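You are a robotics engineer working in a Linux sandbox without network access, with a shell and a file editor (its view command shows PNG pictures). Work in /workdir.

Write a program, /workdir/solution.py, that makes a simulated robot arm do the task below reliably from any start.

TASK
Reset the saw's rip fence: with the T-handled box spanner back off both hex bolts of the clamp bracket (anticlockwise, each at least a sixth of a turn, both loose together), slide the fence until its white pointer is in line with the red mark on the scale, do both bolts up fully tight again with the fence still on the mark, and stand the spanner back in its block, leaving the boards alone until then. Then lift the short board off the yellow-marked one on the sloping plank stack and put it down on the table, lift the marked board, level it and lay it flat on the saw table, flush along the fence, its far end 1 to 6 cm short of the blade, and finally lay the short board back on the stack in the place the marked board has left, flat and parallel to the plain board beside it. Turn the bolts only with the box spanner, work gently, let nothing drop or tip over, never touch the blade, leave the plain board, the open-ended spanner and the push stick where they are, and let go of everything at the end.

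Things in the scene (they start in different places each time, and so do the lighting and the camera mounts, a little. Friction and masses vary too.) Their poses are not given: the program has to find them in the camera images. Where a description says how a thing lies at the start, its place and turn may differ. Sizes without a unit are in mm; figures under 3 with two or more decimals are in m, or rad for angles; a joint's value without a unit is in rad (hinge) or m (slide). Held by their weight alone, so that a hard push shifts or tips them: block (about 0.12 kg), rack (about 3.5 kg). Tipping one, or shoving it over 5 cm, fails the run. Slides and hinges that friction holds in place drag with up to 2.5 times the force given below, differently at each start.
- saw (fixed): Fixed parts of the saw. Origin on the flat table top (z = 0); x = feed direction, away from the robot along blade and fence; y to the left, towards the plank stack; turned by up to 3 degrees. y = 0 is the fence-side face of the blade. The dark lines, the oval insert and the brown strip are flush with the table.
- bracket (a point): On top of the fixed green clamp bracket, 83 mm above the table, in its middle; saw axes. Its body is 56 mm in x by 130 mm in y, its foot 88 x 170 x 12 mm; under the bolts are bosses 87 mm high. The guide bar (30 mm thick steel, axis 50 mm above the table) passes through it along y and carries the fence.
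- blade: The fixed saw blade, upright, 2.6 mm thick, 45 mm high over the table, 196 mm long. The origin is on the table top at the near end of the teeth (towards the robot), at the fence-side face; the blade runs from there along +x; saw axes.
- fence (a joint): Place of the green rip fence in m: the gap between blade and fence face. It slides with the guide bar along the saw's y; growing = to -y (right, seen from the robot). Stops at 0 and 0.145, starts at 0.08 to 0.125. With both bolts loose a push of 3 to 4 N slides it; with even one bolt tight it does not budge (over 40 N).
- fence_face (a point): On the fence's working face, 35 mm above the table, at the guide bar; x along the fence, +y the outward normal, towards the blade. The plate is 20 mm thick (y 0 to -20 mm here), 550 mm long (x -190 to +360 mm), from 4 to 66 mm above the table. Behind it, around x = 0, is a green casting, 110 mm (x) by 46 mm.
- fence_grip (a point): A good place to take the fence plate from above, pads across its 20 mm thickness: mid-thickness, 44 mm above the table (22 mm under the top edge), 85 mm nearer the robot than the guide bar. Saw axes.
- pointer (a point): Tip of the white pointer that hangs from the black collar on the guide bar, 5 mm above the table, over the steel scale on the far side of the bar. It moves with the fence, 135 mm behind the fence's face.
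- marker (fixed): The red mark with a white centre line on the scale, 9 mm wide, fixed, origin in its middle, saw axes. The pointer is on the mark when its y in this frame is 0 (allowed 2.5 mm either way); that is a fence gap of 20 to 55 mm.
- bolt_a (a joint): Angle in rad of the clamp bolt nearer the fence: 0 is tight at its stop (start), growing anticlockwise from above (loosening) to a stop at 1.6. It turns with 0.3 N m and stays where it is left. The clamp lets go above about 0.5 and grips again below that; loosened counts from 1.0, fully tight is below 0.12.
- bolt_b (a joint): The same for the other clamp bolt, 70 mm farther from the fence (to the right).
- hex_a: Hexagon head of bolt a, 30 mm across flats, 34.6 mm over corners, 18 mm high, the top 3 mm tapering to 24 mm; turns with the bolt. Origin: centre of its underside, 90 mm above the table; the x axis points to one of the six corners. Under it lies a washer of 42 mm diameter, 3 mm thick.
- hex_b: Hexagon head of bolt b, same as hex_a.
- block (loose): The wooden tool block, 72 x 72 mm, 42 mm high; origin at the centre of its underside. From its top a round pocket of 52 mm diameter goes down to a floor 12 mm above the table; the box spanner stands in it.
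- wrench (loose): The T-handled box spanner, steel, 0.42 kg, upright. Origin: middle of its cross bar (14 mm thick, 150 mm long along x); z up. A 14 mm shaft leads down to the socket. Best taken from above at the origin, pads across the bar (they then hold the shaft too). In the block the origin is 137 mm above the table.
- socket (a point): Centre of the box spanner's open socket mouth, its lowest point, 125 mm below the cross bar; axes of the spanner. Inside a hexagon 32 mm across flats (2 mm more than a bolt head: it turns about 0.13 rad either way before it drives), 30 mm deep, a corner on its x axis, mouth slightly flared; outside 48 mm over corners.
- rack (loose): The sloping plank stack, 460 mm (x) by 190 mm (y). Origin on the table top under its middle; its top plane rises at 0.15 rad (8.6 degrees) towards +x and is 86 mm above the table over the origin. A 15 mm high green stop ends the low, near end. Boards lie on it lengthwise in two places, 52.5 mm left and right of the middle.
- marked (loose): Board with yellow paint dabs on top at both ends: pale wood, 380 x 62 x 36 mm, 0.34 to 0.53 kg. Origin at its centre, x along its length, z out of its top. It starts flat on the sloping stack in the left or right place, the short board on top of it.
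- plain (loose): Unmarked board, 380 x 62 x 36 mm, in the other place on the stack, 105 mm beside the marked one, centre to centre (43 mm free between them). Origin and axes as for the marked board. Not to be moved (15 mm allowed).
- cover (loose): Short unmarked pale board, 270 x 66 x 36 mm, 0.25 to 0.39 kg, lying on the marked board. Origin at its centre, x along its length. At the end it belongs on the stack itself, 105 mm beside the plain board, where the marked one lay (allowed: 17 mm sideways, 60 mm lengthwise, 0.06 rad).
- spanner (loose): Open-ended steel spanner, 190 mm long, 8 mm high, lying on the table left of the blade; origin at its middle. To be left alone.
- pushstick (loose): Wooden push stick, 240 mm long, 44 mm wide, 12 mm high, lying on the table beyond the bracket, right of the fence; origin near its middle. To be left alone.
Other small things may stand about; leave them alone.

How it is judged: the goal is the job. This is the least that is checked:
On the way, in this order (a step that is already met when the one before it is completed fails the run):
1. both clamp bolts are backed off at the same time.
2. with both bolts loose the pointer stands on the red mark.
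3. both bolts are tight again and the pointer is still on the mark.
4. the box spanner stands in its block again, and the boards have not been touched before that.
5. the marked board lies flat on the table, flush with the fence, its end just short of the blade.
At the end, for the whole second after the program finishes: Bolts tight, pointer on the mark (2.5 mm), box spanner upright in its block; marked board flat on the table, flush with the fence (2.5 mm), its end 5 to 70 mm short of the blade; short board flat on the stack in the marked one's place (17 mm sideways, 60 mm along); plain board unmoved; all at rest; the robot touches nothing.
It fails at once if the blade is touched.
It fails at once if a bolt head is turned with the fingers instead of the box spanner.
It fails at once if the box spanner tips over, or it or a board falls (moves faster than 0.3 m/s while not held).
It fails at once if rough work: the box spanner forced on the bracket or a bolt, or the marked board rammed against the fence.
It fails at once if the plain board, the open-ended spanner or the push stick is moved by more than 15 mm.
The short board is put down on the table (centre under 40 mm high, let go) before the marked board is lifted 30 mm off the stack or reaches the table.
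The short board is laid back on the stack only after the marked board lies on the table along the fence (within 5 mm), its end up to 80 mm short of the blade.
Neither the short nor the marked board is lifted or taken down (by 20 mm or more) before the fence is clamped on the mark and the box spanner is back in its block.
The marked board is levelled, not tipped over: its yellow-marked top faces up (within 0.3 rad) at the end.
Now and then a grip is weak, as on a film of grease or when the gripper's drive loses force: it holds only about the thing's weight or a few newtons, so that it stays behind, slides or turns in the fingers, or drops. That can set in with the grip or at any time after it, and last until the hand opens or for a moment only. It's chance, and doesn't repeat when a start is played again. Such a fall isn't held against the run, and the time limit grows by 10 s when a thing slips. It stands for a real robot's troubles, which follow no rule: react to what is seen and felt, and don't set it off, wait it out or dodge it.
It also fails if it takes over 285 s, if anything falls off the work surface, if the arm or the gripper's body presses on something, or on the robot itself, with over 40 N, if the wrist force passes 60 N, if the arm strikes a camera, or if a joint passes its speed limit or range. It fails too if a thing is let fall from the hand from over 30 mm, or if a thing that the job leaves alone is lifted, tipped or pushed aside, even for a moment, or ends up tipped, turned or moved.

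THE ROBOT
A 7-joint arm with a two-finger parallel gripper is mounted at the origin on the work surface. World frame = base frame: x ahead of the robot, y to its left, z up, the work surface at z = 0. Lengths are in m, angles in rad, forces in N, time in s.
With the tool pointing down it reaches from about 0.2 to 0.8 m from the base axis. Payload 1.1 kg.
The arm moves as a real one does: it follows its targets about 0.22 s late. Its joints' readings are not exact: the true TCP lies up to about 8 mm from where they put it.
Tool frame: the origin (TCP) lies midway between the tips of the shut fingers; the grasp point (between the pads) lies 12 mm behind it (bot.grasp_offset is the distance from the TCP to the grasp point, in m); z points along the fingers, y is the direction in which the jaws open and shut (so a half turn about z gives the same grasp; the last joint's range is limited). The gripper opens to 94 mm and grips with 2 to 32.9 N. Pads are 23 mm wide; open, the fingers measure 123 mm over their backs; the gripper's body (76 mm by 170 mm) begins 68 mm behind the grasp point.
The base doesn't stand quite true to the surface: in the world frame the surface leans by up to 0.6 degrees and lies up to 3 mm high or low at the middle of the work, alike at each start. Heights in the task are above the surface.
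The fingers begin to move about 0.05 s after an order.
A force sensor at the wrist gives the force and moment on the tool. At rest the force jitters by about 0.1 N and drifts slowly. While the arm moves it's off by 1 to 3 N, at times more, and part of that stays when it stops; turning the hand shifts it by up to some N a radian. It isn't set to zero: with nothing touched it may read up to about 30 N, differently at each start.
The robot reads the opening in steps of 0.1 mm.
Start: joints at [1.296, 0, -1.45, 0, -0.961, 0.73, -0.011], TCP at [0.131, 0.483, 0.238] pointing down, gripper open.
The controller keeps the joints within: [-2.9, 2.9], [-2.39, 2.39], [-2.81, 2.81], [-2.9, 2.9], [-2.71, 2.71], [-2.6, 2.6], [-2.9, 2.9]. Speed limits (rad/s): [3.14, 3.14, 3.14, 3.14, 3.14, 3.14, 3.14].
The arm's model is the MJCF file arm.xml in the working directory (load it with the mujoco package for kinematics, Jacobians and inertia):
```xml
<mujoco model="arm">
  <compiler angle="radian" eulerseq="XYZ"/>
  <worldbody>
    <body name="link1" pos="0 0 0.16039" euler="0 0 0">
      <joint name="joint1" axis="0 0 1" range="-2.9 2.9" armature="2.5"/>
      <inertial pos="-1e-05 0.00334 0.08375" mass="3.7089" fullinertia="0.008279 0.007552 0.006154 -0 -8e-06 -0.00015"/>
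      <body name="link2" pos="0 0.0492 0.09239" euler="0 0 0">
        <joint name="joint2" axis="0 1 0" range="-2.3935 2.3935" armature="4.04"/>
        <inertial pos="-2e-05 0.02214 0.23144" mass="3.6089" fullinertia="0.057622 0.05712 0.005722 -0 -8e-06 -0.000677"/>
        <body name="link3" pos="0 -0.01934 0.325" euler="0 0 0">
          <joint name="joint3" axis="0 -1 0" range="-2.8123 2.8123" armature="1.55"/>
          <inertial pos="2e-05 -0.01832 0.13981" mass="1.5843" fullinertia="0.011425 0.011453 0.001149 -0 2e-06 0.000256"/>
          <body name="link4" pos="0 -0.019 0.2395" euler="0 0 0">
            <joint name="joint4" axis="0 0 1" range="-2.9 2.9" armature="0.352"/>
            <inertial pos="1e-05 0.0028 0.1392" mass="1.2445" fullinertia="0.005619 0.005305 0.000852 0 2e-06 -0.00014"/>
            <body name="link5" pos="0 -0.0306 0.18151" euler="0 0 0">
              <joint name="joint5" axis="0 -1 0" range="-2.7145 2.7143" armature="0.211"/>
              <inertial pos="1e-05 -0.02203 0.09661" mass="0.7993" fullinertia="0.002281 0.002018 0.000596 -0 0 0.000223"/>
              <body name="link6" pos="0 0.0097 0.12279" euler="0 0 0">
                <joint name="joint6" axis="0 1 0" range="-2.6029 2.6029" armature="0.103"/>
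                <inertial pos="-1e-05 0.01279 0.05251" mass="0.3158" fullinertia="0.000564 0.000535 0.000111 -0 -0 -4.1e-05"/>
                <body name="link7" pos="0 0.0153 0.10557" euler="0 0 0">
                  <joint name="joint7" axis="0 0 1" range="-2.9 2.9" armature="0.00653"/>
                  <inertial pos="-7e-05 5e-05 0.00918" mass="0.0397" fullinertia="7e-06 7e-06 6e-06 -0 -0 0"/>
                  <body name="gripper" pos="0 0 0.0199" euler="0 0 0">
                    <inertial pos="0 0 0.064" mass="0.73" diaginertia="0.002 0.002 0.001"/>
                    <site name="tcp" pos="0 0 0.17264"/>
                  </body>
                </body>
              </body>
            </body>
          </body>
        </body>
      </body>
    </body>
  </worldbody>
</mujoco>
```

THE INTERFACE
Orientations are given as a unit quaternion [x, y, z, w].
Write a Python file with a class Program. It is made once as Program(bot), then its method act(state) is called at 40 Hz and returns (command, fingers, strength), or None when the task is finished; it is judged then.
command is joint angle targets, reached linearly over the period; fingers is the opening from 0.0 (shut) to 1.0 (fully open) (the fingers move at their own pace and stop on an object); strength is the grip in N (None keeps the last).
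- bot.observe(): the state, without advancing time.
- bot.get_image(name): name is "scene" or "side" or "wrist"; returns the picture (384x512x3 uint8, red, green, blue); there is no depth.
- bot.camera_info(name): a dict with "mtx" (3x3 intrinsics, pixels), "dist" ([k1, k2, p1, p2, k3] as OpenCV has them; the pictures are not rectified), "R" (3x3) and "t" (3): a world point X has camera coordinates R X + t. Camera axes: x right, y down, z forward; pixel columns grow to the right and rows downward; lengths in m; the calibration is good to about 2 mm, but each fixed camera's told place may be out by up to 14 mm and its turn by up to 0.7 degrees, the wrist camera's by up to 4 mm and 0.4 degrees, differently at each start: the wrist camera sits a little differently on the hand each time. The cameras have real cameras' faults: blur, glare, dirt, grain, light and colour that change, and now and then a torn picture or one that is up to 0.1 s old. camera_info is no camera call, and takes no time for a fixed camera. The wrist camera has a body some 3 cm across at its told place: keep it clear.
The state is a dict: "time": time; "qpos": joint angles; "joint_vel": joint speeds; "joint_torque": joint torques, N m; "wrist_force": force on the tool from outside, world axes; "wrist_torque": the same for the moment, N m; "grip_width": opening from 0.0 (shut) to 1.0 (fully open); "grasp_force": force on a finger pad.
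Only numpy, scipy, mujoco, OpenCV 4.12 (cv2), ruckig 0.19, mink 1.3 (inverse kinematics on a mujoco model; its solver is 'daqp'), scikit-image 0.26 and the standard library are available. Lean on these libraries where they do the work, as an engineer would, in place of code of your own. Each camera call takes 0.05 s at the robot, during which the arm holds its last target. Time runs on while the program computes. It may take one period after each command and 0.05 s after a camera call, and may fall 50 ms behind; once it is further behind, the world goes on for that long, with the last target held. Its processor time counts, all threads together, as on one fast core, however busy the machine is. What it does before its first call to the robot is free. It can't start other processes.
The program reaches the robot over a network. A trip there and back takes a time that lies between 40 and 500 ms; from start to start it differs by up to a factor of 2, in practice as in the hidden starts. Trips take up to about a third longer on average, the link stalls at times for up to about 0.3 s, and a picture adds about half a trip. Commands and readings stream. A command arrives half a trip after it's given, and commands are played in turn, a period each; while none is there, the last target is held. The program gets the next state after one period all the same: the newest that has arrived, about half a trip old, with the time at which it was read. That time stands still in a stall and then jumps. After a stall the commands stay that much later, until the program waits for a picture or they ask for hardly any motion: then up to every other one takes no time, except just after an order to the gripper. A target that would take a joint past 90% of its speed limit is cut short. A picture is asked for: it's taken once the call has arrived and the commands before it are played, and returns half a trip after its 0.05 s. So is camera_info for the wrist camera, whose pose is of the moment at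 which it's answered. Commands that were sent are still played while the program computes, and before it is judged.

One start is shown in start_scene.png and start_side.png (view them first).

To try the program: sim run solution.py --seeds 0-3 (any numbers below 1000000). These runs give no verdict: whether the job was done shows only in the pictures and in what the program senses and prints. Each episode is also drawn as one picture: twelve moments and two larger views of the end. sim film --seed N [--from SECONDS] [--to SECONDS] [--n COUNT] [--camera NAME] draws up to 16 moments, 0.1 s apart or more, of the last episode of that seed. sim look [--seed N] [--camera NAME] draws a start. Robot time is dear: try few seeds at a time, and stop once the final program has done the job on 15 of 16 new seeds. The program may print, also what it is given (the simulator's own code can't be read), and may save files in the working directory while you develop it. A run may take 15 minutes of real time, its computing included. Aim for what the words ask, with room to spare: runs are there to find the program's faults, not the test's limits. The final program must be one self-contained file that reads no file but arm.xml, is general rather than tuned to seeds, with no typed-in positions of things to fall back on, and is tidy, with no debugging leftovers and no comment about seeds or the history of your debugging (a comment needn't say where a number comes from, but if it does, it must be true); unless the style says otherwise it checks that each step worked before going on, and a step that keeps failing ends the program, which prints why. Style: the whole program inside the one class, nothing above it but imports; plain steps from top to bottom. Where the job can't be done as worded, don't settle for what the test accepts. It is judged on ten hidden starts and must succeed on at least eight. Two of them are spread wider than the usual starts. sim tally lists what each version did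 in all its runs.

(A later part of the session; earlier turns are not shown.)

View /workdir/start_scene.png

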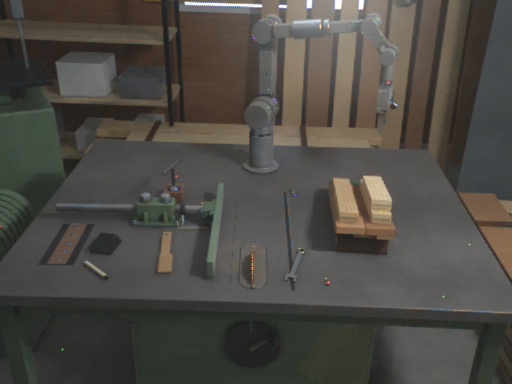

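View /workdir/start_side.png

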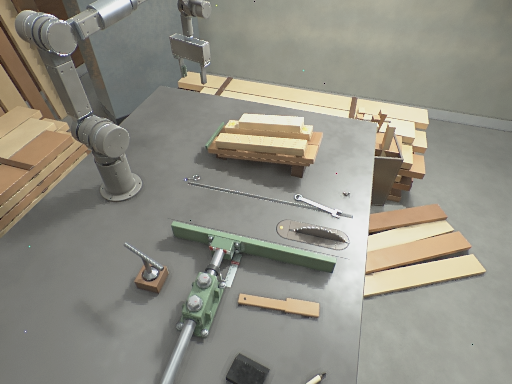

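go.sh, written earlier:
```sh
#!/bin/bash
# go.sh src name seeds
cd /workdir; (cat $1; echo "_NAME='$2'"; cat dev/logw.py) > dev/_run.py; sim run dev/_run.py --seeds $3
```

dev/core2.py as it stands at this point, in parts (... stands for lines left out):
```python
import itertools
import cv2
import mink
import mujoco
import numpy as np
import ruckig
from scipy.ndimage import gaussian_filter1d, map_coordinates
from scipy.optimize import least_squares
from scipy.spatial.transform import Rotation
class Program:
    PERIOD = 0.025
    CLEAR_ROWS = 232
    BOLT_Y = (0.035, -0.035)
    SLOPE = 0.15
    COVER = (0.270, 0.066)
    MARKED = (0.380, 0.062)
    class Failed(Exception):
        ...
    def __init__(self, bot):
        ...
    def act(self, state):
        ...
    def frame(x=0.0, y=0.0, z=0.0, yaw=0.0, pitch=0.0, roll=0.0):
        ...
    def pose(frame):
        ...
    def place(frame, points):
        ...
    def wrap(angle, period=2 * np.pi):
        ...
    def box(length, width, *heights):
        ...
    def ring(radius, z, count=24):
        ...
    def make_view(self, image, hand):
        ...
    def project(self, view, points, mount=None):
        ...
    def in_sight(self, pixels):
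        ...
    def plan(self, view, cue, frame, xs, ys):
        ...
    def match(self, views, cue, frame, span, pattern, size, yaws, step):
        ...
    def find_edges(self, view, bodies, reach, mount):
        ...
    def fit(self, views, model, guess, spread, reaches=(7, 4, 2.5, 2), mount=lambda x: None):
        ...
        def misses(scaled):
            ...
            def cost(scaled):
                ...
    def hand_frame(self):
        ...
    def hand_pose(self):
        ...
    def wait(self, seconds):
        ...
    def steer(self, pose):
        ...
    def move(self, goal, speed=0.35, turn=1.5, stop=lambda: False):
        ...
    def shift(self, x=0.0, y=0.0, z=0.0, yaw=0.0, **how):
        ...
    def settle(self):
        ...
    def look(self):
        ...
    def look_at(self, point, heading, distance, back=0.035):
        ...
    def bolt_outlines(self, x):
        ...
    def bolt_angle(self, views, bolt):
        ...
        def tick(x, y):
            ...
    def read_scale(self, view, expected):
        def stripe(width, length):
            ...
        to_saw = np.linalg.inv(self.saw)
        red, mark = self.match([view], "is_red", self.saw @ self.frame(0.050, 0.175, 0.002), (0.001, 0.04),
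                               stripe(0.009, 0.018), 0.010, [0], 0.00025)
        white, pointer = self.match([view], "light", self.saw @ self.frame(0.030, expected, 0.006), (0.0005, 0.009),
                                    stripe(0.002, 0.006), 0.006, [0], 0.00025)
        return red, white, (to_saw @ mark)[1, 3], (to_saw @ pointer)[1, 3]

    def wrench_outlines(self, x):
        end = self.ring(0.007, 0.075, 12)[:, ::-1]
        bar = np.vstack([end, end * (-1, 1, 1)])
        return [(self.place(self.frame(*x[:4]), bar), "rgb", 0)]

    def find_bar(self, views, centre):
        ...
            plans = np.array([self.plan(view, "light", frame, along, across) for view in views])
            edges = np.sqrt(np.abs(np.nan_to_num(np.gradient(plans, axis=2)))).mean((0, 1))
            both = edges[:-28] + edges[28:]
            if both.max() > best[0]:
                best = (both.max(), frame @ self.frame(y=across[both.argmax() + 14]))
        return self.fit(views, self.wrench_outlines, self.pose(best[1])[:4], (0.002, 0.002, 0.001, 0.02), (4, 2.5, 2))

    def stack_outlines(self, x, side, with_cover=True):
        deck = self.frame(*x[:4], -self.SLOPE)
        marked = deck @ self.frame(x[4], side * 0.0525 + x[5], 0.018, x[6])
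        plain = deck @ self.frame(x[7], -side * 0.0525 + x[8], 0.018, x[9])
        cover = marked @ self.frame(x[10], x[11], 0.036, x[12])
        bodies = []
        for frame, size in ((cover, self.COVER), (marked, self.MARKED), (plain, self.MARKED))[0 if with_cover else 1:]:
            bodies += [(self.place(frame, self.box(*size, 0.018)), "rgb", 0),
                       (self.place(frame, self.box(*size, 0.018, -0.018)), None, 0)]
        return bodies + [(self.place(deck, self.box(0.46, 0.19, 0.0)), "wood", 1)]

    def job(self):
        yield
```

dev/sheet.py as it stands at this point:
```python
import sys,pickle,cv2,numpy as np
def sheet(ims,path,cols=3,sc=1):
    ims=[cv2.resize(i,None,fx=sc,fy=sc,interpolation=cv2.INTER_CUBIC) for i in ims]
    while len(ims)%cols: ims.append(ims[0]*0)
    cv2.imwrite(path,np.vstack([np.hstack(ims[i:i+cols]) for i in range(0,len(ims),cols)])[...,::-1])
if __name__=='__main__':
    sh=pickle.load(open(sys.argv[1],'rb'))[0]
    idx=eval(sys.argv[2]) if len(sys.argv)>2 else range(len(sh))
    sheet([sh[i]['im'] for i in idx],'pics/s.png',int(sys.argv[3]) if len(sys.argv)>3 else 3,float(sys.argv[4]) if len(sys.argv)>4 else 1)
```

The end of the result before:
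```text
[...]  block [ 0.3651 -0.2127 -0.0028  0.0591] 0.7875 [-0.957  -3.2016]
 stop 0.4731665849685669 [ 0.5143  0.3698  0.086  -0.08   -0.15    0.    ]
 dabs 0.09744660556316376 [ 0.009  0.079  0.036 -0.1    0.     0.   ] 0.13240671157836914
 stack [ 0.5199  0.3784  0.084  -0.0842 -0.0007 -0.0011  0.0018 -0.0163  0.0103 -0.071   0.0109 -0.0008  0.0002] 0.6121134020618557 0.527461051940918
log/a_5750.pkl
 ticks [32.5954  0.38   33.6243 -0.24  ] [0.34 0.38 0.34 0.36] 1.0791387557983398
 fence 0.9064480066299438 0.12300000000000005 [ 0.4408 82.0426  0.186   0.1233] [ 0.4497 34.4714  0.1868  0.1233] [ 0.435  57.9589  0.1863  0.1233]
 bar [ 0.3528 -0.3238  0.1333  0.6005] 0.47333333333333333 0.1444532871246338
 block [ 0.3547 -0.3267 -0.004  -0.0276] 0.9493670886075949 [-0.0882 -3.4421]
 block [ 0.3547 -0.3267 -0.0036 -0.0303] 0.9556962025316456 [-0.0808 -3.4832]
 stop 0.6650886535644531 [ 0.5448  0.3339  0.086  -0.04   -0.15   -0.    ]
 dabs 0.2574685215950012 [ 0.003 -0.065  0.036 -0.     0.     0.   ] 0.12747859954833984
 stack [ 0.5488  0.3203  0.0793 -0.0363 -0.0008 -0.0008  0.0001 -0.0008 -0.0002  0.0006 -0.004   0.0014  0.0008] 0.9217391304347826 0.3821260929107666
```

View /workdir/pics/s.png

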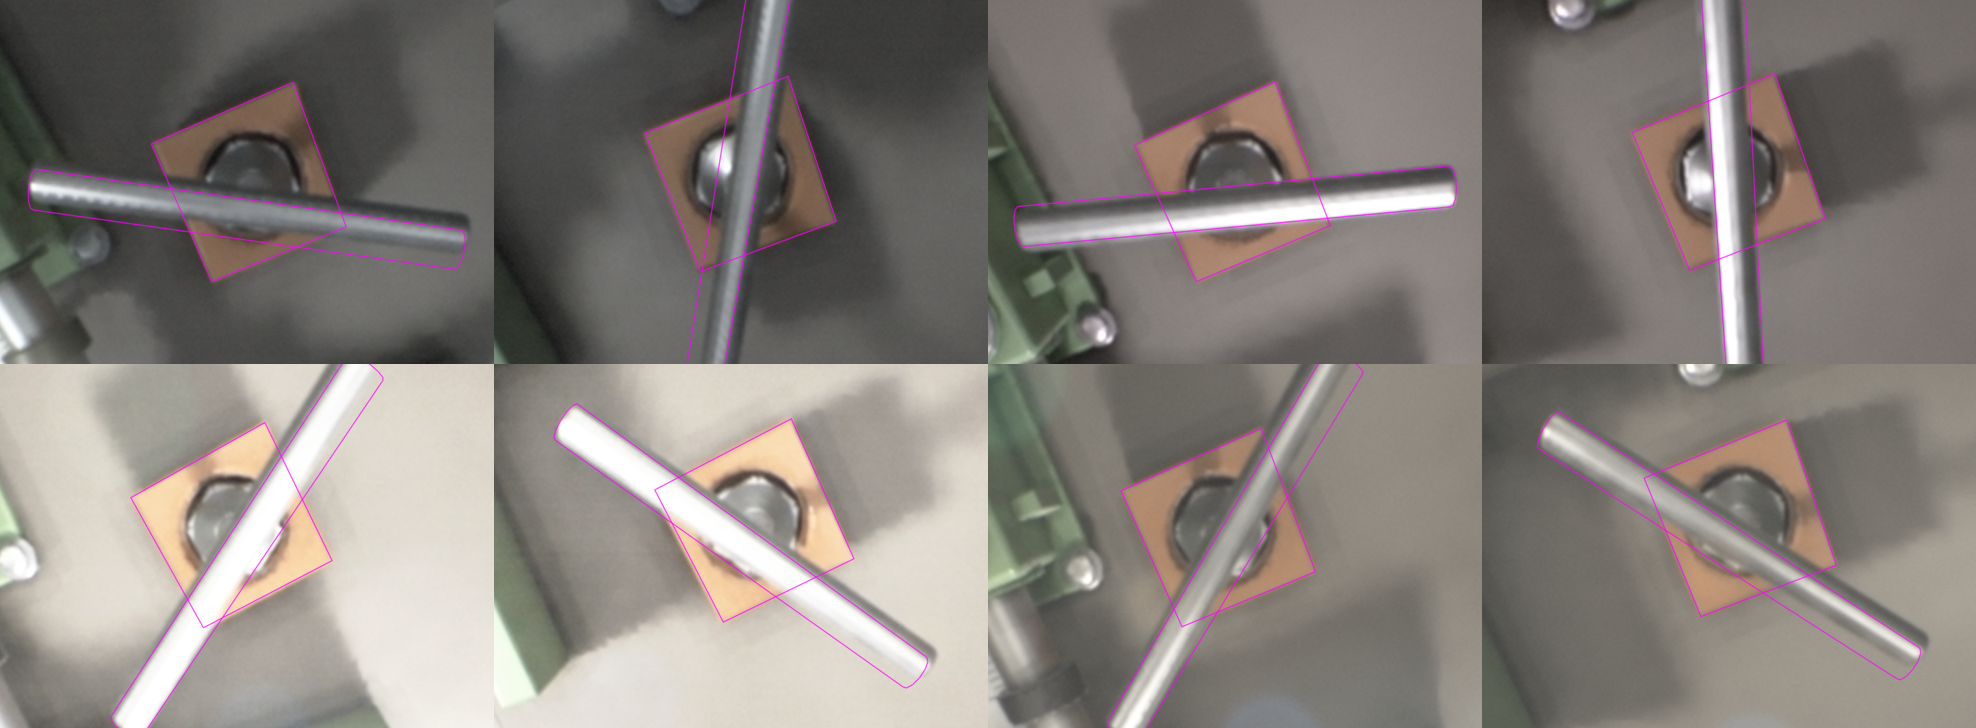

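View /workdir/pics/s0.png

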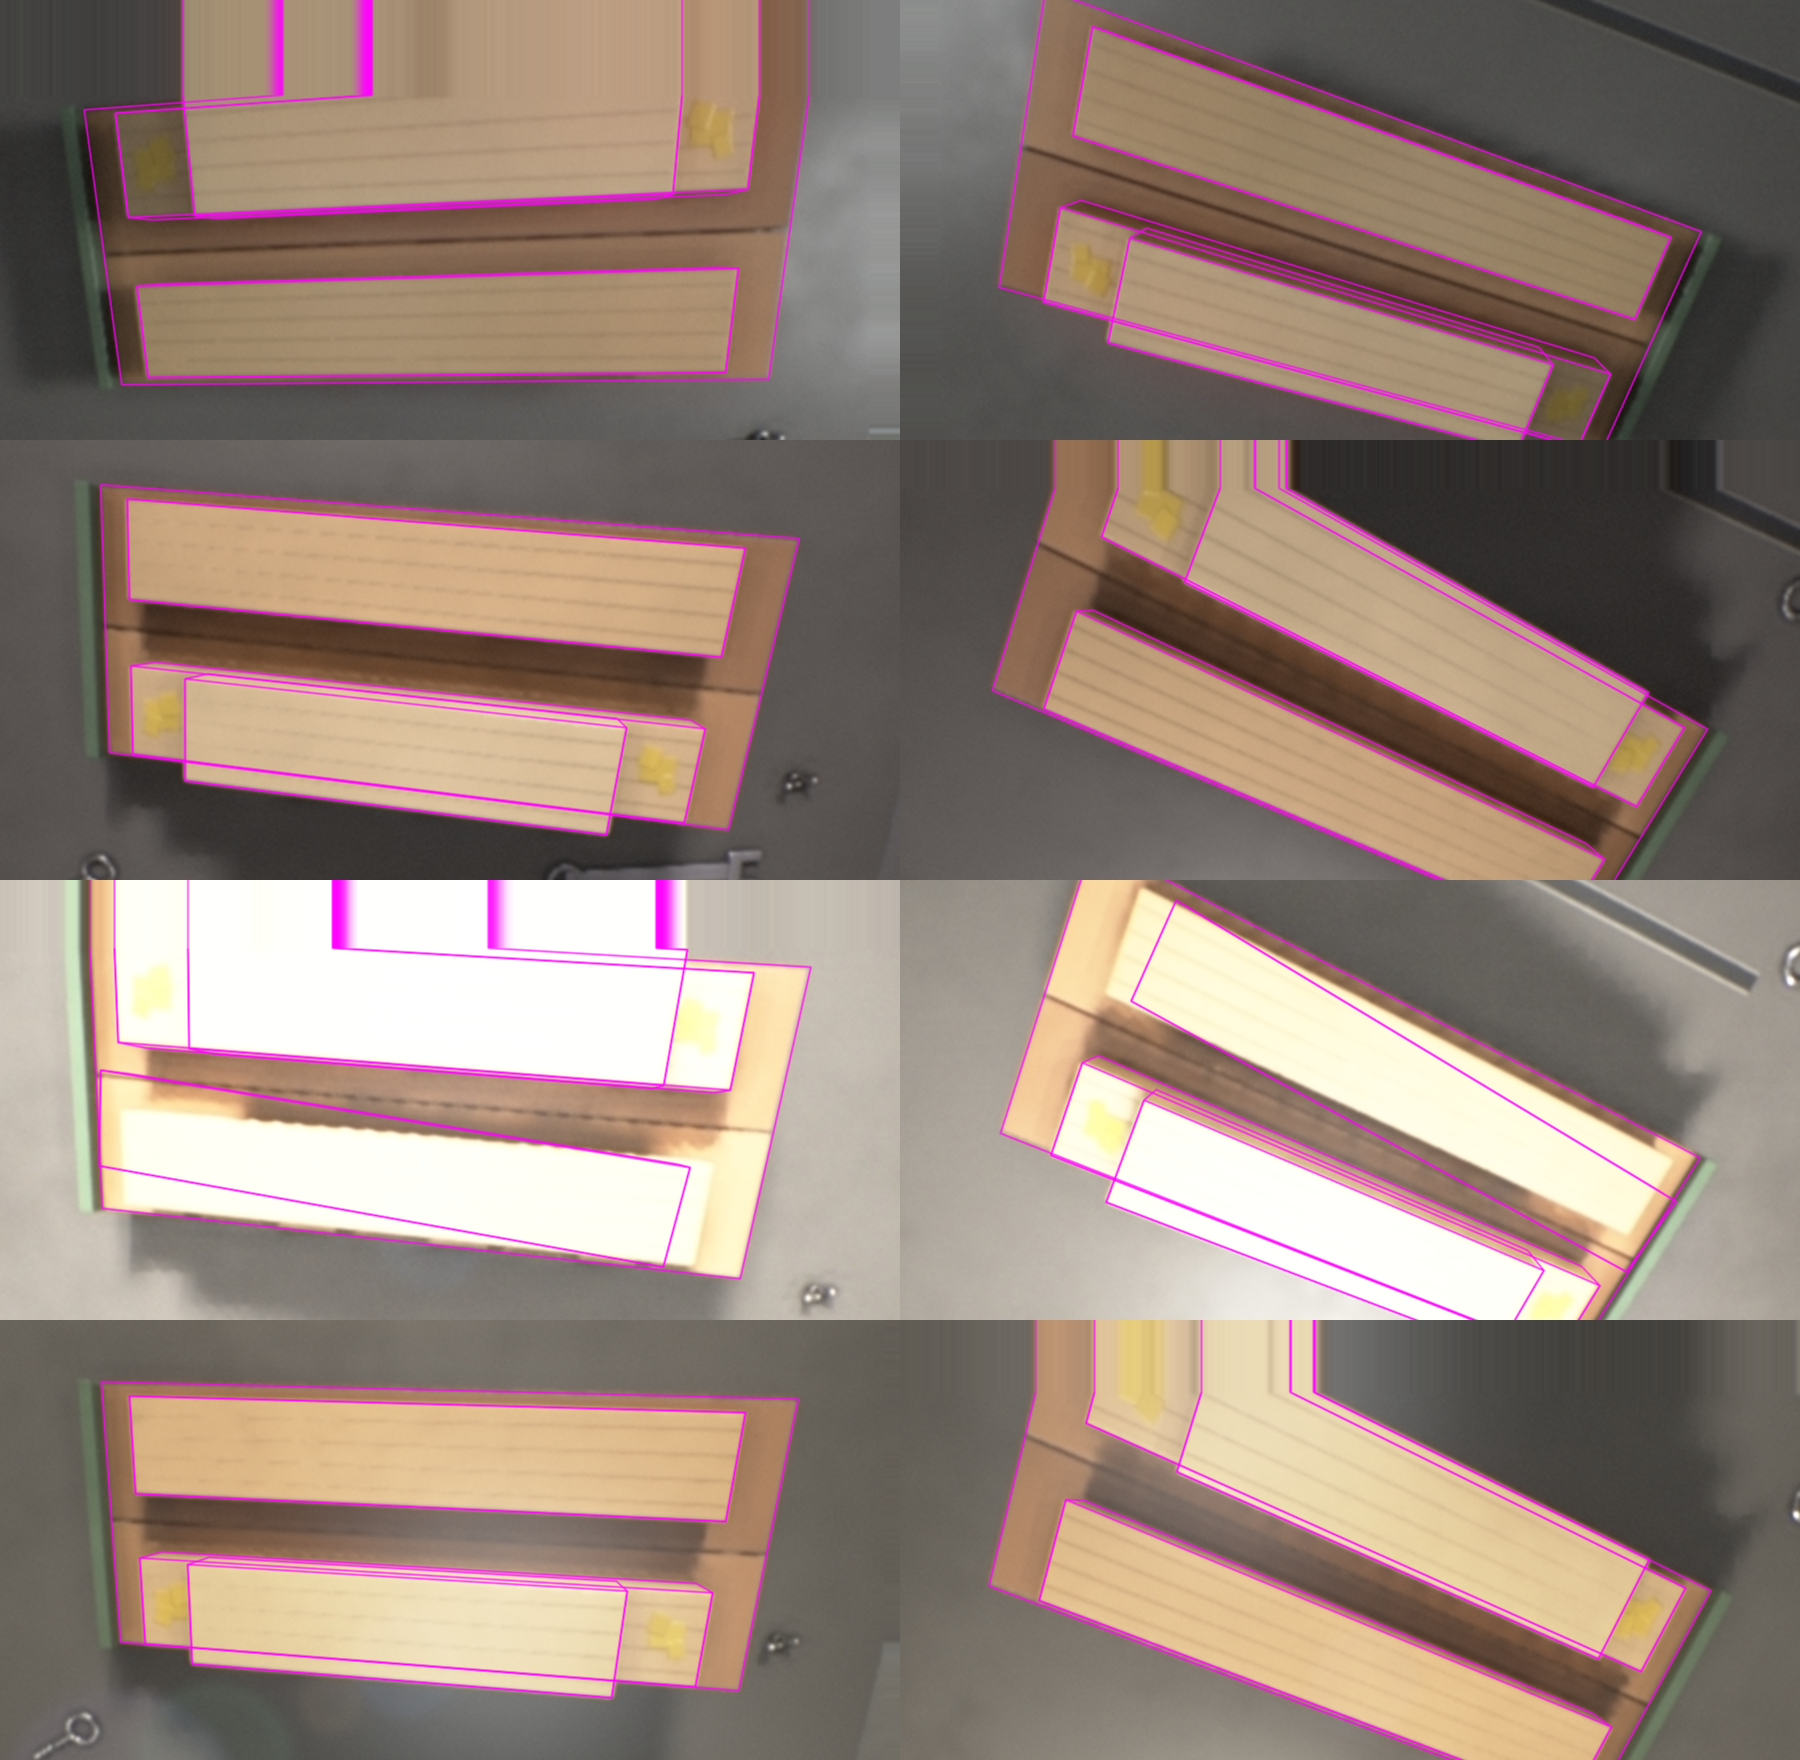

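```bash
cd /workdir; python - <<'E'
s=open('dev/core2.py').read()
s=s[:s.index("    def job(self):")]
a=s.index("    def wrench_outlines"); b=s.index("    def stack_outlines")
s=s[:a]+'''    def bar_direction(self, views, centre):
        """The cross bar looks the same all along its length, so its stripes add up in one direction."""
        along, across = np.linspace(-0.07, 0.07, 48), np.arange(-0.010, 0.0101, 0.0005)
        yaws = np.arange(0, np.pi, 0.015)
        scores = []
        for yaw in yaws:
            plans = np.array([self.plan(view, "light", self.frame(*centre, yaw), along, across) for view in views])
            slopes = np.nan_to_num(np.gradient(plans, axis=2))
            scores.append(np.abs((np.sign(slopes) * np.sqrt(np.abs(slopes))).mean(1)).mean())
        return max(scores) / np.median(scores), yaws[np.argmax(scores)]

'''+s[b:]
s+='''
    def feel(self, seconds=0.25):
        readings = []
        for _ in self.wait(seconds):
            yield
            readings.append(np.r_[self.state["wrist_force"], self.state["wrist_torque"]])
        return np.mean(readings, 0)

    def fingers(self, width, strength=None):
        self.opening = width / 0.094
        self.strength = strength or self.strength
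        widths = []
        for _ in self.wait(2.5):
            yield
            widths.append(self.state["grip_width"] * 0.094)
            if len(widths) > 16 and np.ptp(widths[-6:]) < 0.0003:
                break
        return widths[-1]

    def job(self):
        F=self.frame
        survey=[]
        for az in (-0.5,):
            yield from self.move((0.44*np.cos(az),0.44*np.sin(az),0.53,az,-0.3),speed=0.45)
            survey.append((yield from self.look()))
        def pat(x,y):
            holes=np.hypot(x,np.abs(y)-0.035)
            return (np.abs(x)<0.03)&(np.abs(y)<0.065)&(holes>0.023), holes<0.018
        sc,B=self.match(survey,'is_green',F(0.5,-0.25,0.09),(0.3,0.4),pat,0.075,np.arange(-0.12,0.13,0.04),0.002)
        def pat2(x,y):
            e=np.maximum(np.abs(x),np.abs(y)); r=np.hypot(x,y)
            return (e<0.035)&(r>0.028),(r<0.02)|((e>0.042)&(e<0.05))
        sc2,K=self.match(survey,'is_wood',F(0.5,-0.25,0.042),(0.3,0.4),pat2,0.07,np.arange(0,1.57,0.13),0.003)
        model=self.bolt_outlines
        x,q=self.fit(survey,model,self.pose(B@F(z=-0.09))[:4],[0.01,0.01,0.003,0.05]); B=F(*x[:4])@F(z=0.09)
        views=[]
        for h,d in ((1.57,0.33),(0,0.26),(-1.57,0.33),(-3.14,0.26)):
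            views.append((yield from self.look_at(B[:3,3],h,d)))
        x,q=self.fit(views,model,np.r_[x,np.zeros(6)],[0.01,0.01,0.01,0.05]+[0.0025]*3+[0.004]*3,(10,7,4,2.5,2),lambda x:self.told_mount@F(*x[4:])); print(' cal',x,q,self.state['time'])
        self.mount=self.told_mount@F(*x[4:]); self.saw=F(*x[:4]); z0=x[2]; sy=x[3]
        tight=[self.bolt_angle(views,b)[1] for b in (0,1)]
        V=[]
        for h in (-2.6,-1.0):
            V.append((yield from self.look_at(K[:3,3],h,0.35,0.03)))
        k,q=self.fit(V,lambda x:[(self.place(F(*x[:4]),self.box(0.072,0.072,0.042)),'wood',1)],np.r_[K[:2,3],z0,self.pose(K)[3]],[0.004,0.004,0.001,0.1])
        sc,yaw=self.bar_direction(V,k[:3]+(0,0,0.137)); print('block',k,q,sc,yaw,tight)
        yaw=-1.8+self.wrap(yaw+1.8,np.pi)
        self.opening=0.5
        yield from self.move((k[0],k[1],k[2]+0.19,yaw))
        yield from self.move((k[0],k[1],k[2]+0.135,yaw),speed=0.1)
        yield from self.settle()
        w=yield from self.fingers(0,32.9); print('w',w,self.state['time'])
        yield from self.shift(z=0.125,speed=0.15)
        yield from self.look()
        def put(b,ang):
            P=self.place(self.saw,(0,self.BOLT_Y[b],0.215-0.002))
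            y=self.target[3]+self.wrap(sy+ang-self.target[3],np.pi/3)
            yield from self.move((P[0],P[1],self.target[2],y))
            yield from self.move((*P[:2],P[2]+0.024,y),speed=0.1)
            yield from self.look()
            self.strength=12
            f0=yield from self.feel()
            hit=yield from self.shift(z=-0.028,speed=0.008,stop=lambda:self.state['wrist_force'][2]-f0[2]>5)
            print('put',b,hit,self.hand_pose()[2]-P[2],self.target[2]-P[2],self.state['time'])
            yield from self.wait(0.6)
            yield from self.shift(z=self.hand_pose()[2]-self.target[2]+0.002)
            self.strength=32.9
            yield from self.wait(0.5)
            return self.target[2]-P[2]<0.008
        for b in (0,1):
            if not (yield from put(b,tight[b])): return
            yield from self.shift(yaw=1.45,turn=0.6)
            yield from self.wait(0.5)
            yield from self.shift(yaw=-0.14,turn=0.6)
            yield from self.look()
            if b==0:
                yield from self.shift(z=0.045,speed=0.06)
        f0=yield from self.feel()
        yield from self.shift(yaw=-1.1,turn=0.6)
        yield from self.shift(yaw=-0.5,turn=0.15,stop=lambda:abs(self.state['wrist_torque'][2]-f0[5])>0.9)
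        yield from self.wait(0.5)
        yield from self.shift(yaw=0.25,turn=0.6)
        yield from self.shift(z=0.045,speed=0.06)
        v=yield from self.look_at(B[:3,3]+(0.0,0.0,0),self.target[3],0.36,0.0)
        print([self.bolt_angle([v],b) for b in (0,1)])
'''
open('dev/core3.py','w').write(s)
E
dev/go.sh dev/core3.py b 1-2
cat > dev/plot.py <<'E'
import sys,pickle,numpy as np,cv2
tr=pickle.load(open(sys.argv[1],'rb'))['tr']; t0,t1=float(sys.argv[2]),float(sys.argv[3])
tr=tr[(tr[:,0]>=t0)&(tr[:,0]<=t1)]; t=tr[:,0]
P=[('z tgt/meas mm',[tr[:,3]*1e3,tr[:,9]*1e3]),('err xyz mm',[np.clip((tr[:,7+i]-tr[:,1+i])*1e3,-4,4) for i in range(3)]),('yaw,pitch',[tr[:,4],tr[:,5]]),('F xyz',[tr[:,13+i]-tr[0,13+i] for i in range(3)]),('T xyz',[tr[:,16+i]-tr[0,16+i] for i in range(3)]),('width',[np.clip(tr[:,19],np.median(tr[:,19])-4,np.median(tr[:,19])+4)]),('grasp F',[tr[:,20],tr[:,22]])]
W,H=1800,180; im=np.full((H*len(P)+20,W,3),255,'u1'); X=lambda t:((t-t0)/(t1-t0)*(W-70)+60)
for s in np.arange(np.ceil(t0),t1,max(1,round((t1-t0)/40))):
    cv2.line(im,(int(X(s)),0),(int(X(s)),H*len(P)),(225,)*3); cv2.putText(im,'%d'%s,(int(X(s))-8,H*len(P)+14),0,0.4,(0,0,0))
for k,(n,ys) in enumerate(P):
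    lo,hi=np.min(ys),np.max(ys)+1e-6; Y=lambda y:k*H+H-10-(y-lo)/(hi-lo)*(H-20)
    for v in np.linspace(lo,hi,5): cv2.line(im,(60,int(Y(v))),(W,int(Y(v))),(225,)*3); cv2.putText(im,'%.2f'%v,(2,int(Y(v))+4),0,0.4,(0,0,0))
    for y,c in zip(ys,[(0,0,220),(0,150,0),(220,0,0)]): cv2.polylines(im,[np.c_[X(t),Y(y)].astype('i4')],False,c,1,cv2.LINE_AA)
    cv2.putText(im,n,(70,k*H+22),0,0.55,(0,0,0))
cv2.imwrite(sys.argv[4] if len(sys.argv)>4 else 'pics/p.png',im)
E
python dev/plot.py log/b_1079.pkl 18 62;python dev/plot.py log/b_5750.pkl 18 62 pics/p2.png
python - <<'E'
import sys,glob
sys.path.insert(0,'dev')
from sheet import *
ims=[]
for f in sorted(glob.glob('log/b_*')):
    ims+=[s['im'] for s in pickle.load(open(f,'rb'))['shots'][7:]]
sheet(ims,'pics/s.png',3,1)
E
```

View /workdir/pics/p.png

View /workdir/pics/p2.png

View /workdir/pics/s.png

```text
seed 1: ran (60.2 s, 0.78 s of it while the program computed)
  peaks (forces smoothed over 0.04 s; joint_speed as a share of its limit): {'wrist_N': 14.96, 'joint_speed': 0.54}
  printed:
    tag 1079
     cal [ 0.5066 -0.3126 -0.0036  0.0395  0.0026 -0.0013 -0.0006  0.0001  0.0012  0.0014] 0.9736842105263158 13.5417
    block [ 0.3748 -0.2326 -0.0038  1.5288] 0.8247422680412371 8.106624 2.5949999999999998 [np.float64(0.38000000000000295), np.float64(-0.21999999999999753)]
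    w 0.013433858267716536 21.1167
    put 0 True -0.00036658408167886125 -0.0038669791666666453 29.0917
    put 1 True -0.0005239126321553988 -0.0038669791666666453 42.8
    [(22.60939598083496, np.float64(1.6200000000000039)), (10.747447967529297, np.float64(-0.11999999999999744))]
seed 2: ran (62.63 s, 0.78 s of it while the program computed)
  peaks (forces smoothed over 0.04 s; joint_speed as a share of its limit): {'wrist_N': 13.91, 'joint_speed': 0.55}
  printed:
    tag 5750
     cal [ 0.4641 -0.4141 -0.0039 -0.0518  0.0001 -0.0025 -0.001  -0.0014 -0.0042  0.0001] 0.9501187648456056 14.0083
    block [ 0.3546 -0.3268 -0.0043  1.5432] 0.7938144329896907 8.110747 0.63 [np.float64(0.38000000000000306), np.float64(-0.2599999999999975)]
    w 0.013433858267716536 22.4167
    put 0 True -0.0005045832797302419 -0.0038669791666666176 30.2917
    put 1 True -0.0007663226202106188 -0.003999895833333322 44.1667
    [(24.42746353149414, np.float64(1.6600000000000041)), (30.780738830566406, np.float64(-0.2599999999999975))]
seed 1 drawn, picture: /workdir/pics/film_16_1.png
seed 2 drawn, picture: /workdir/pics/film_16_2.png
2 run
```

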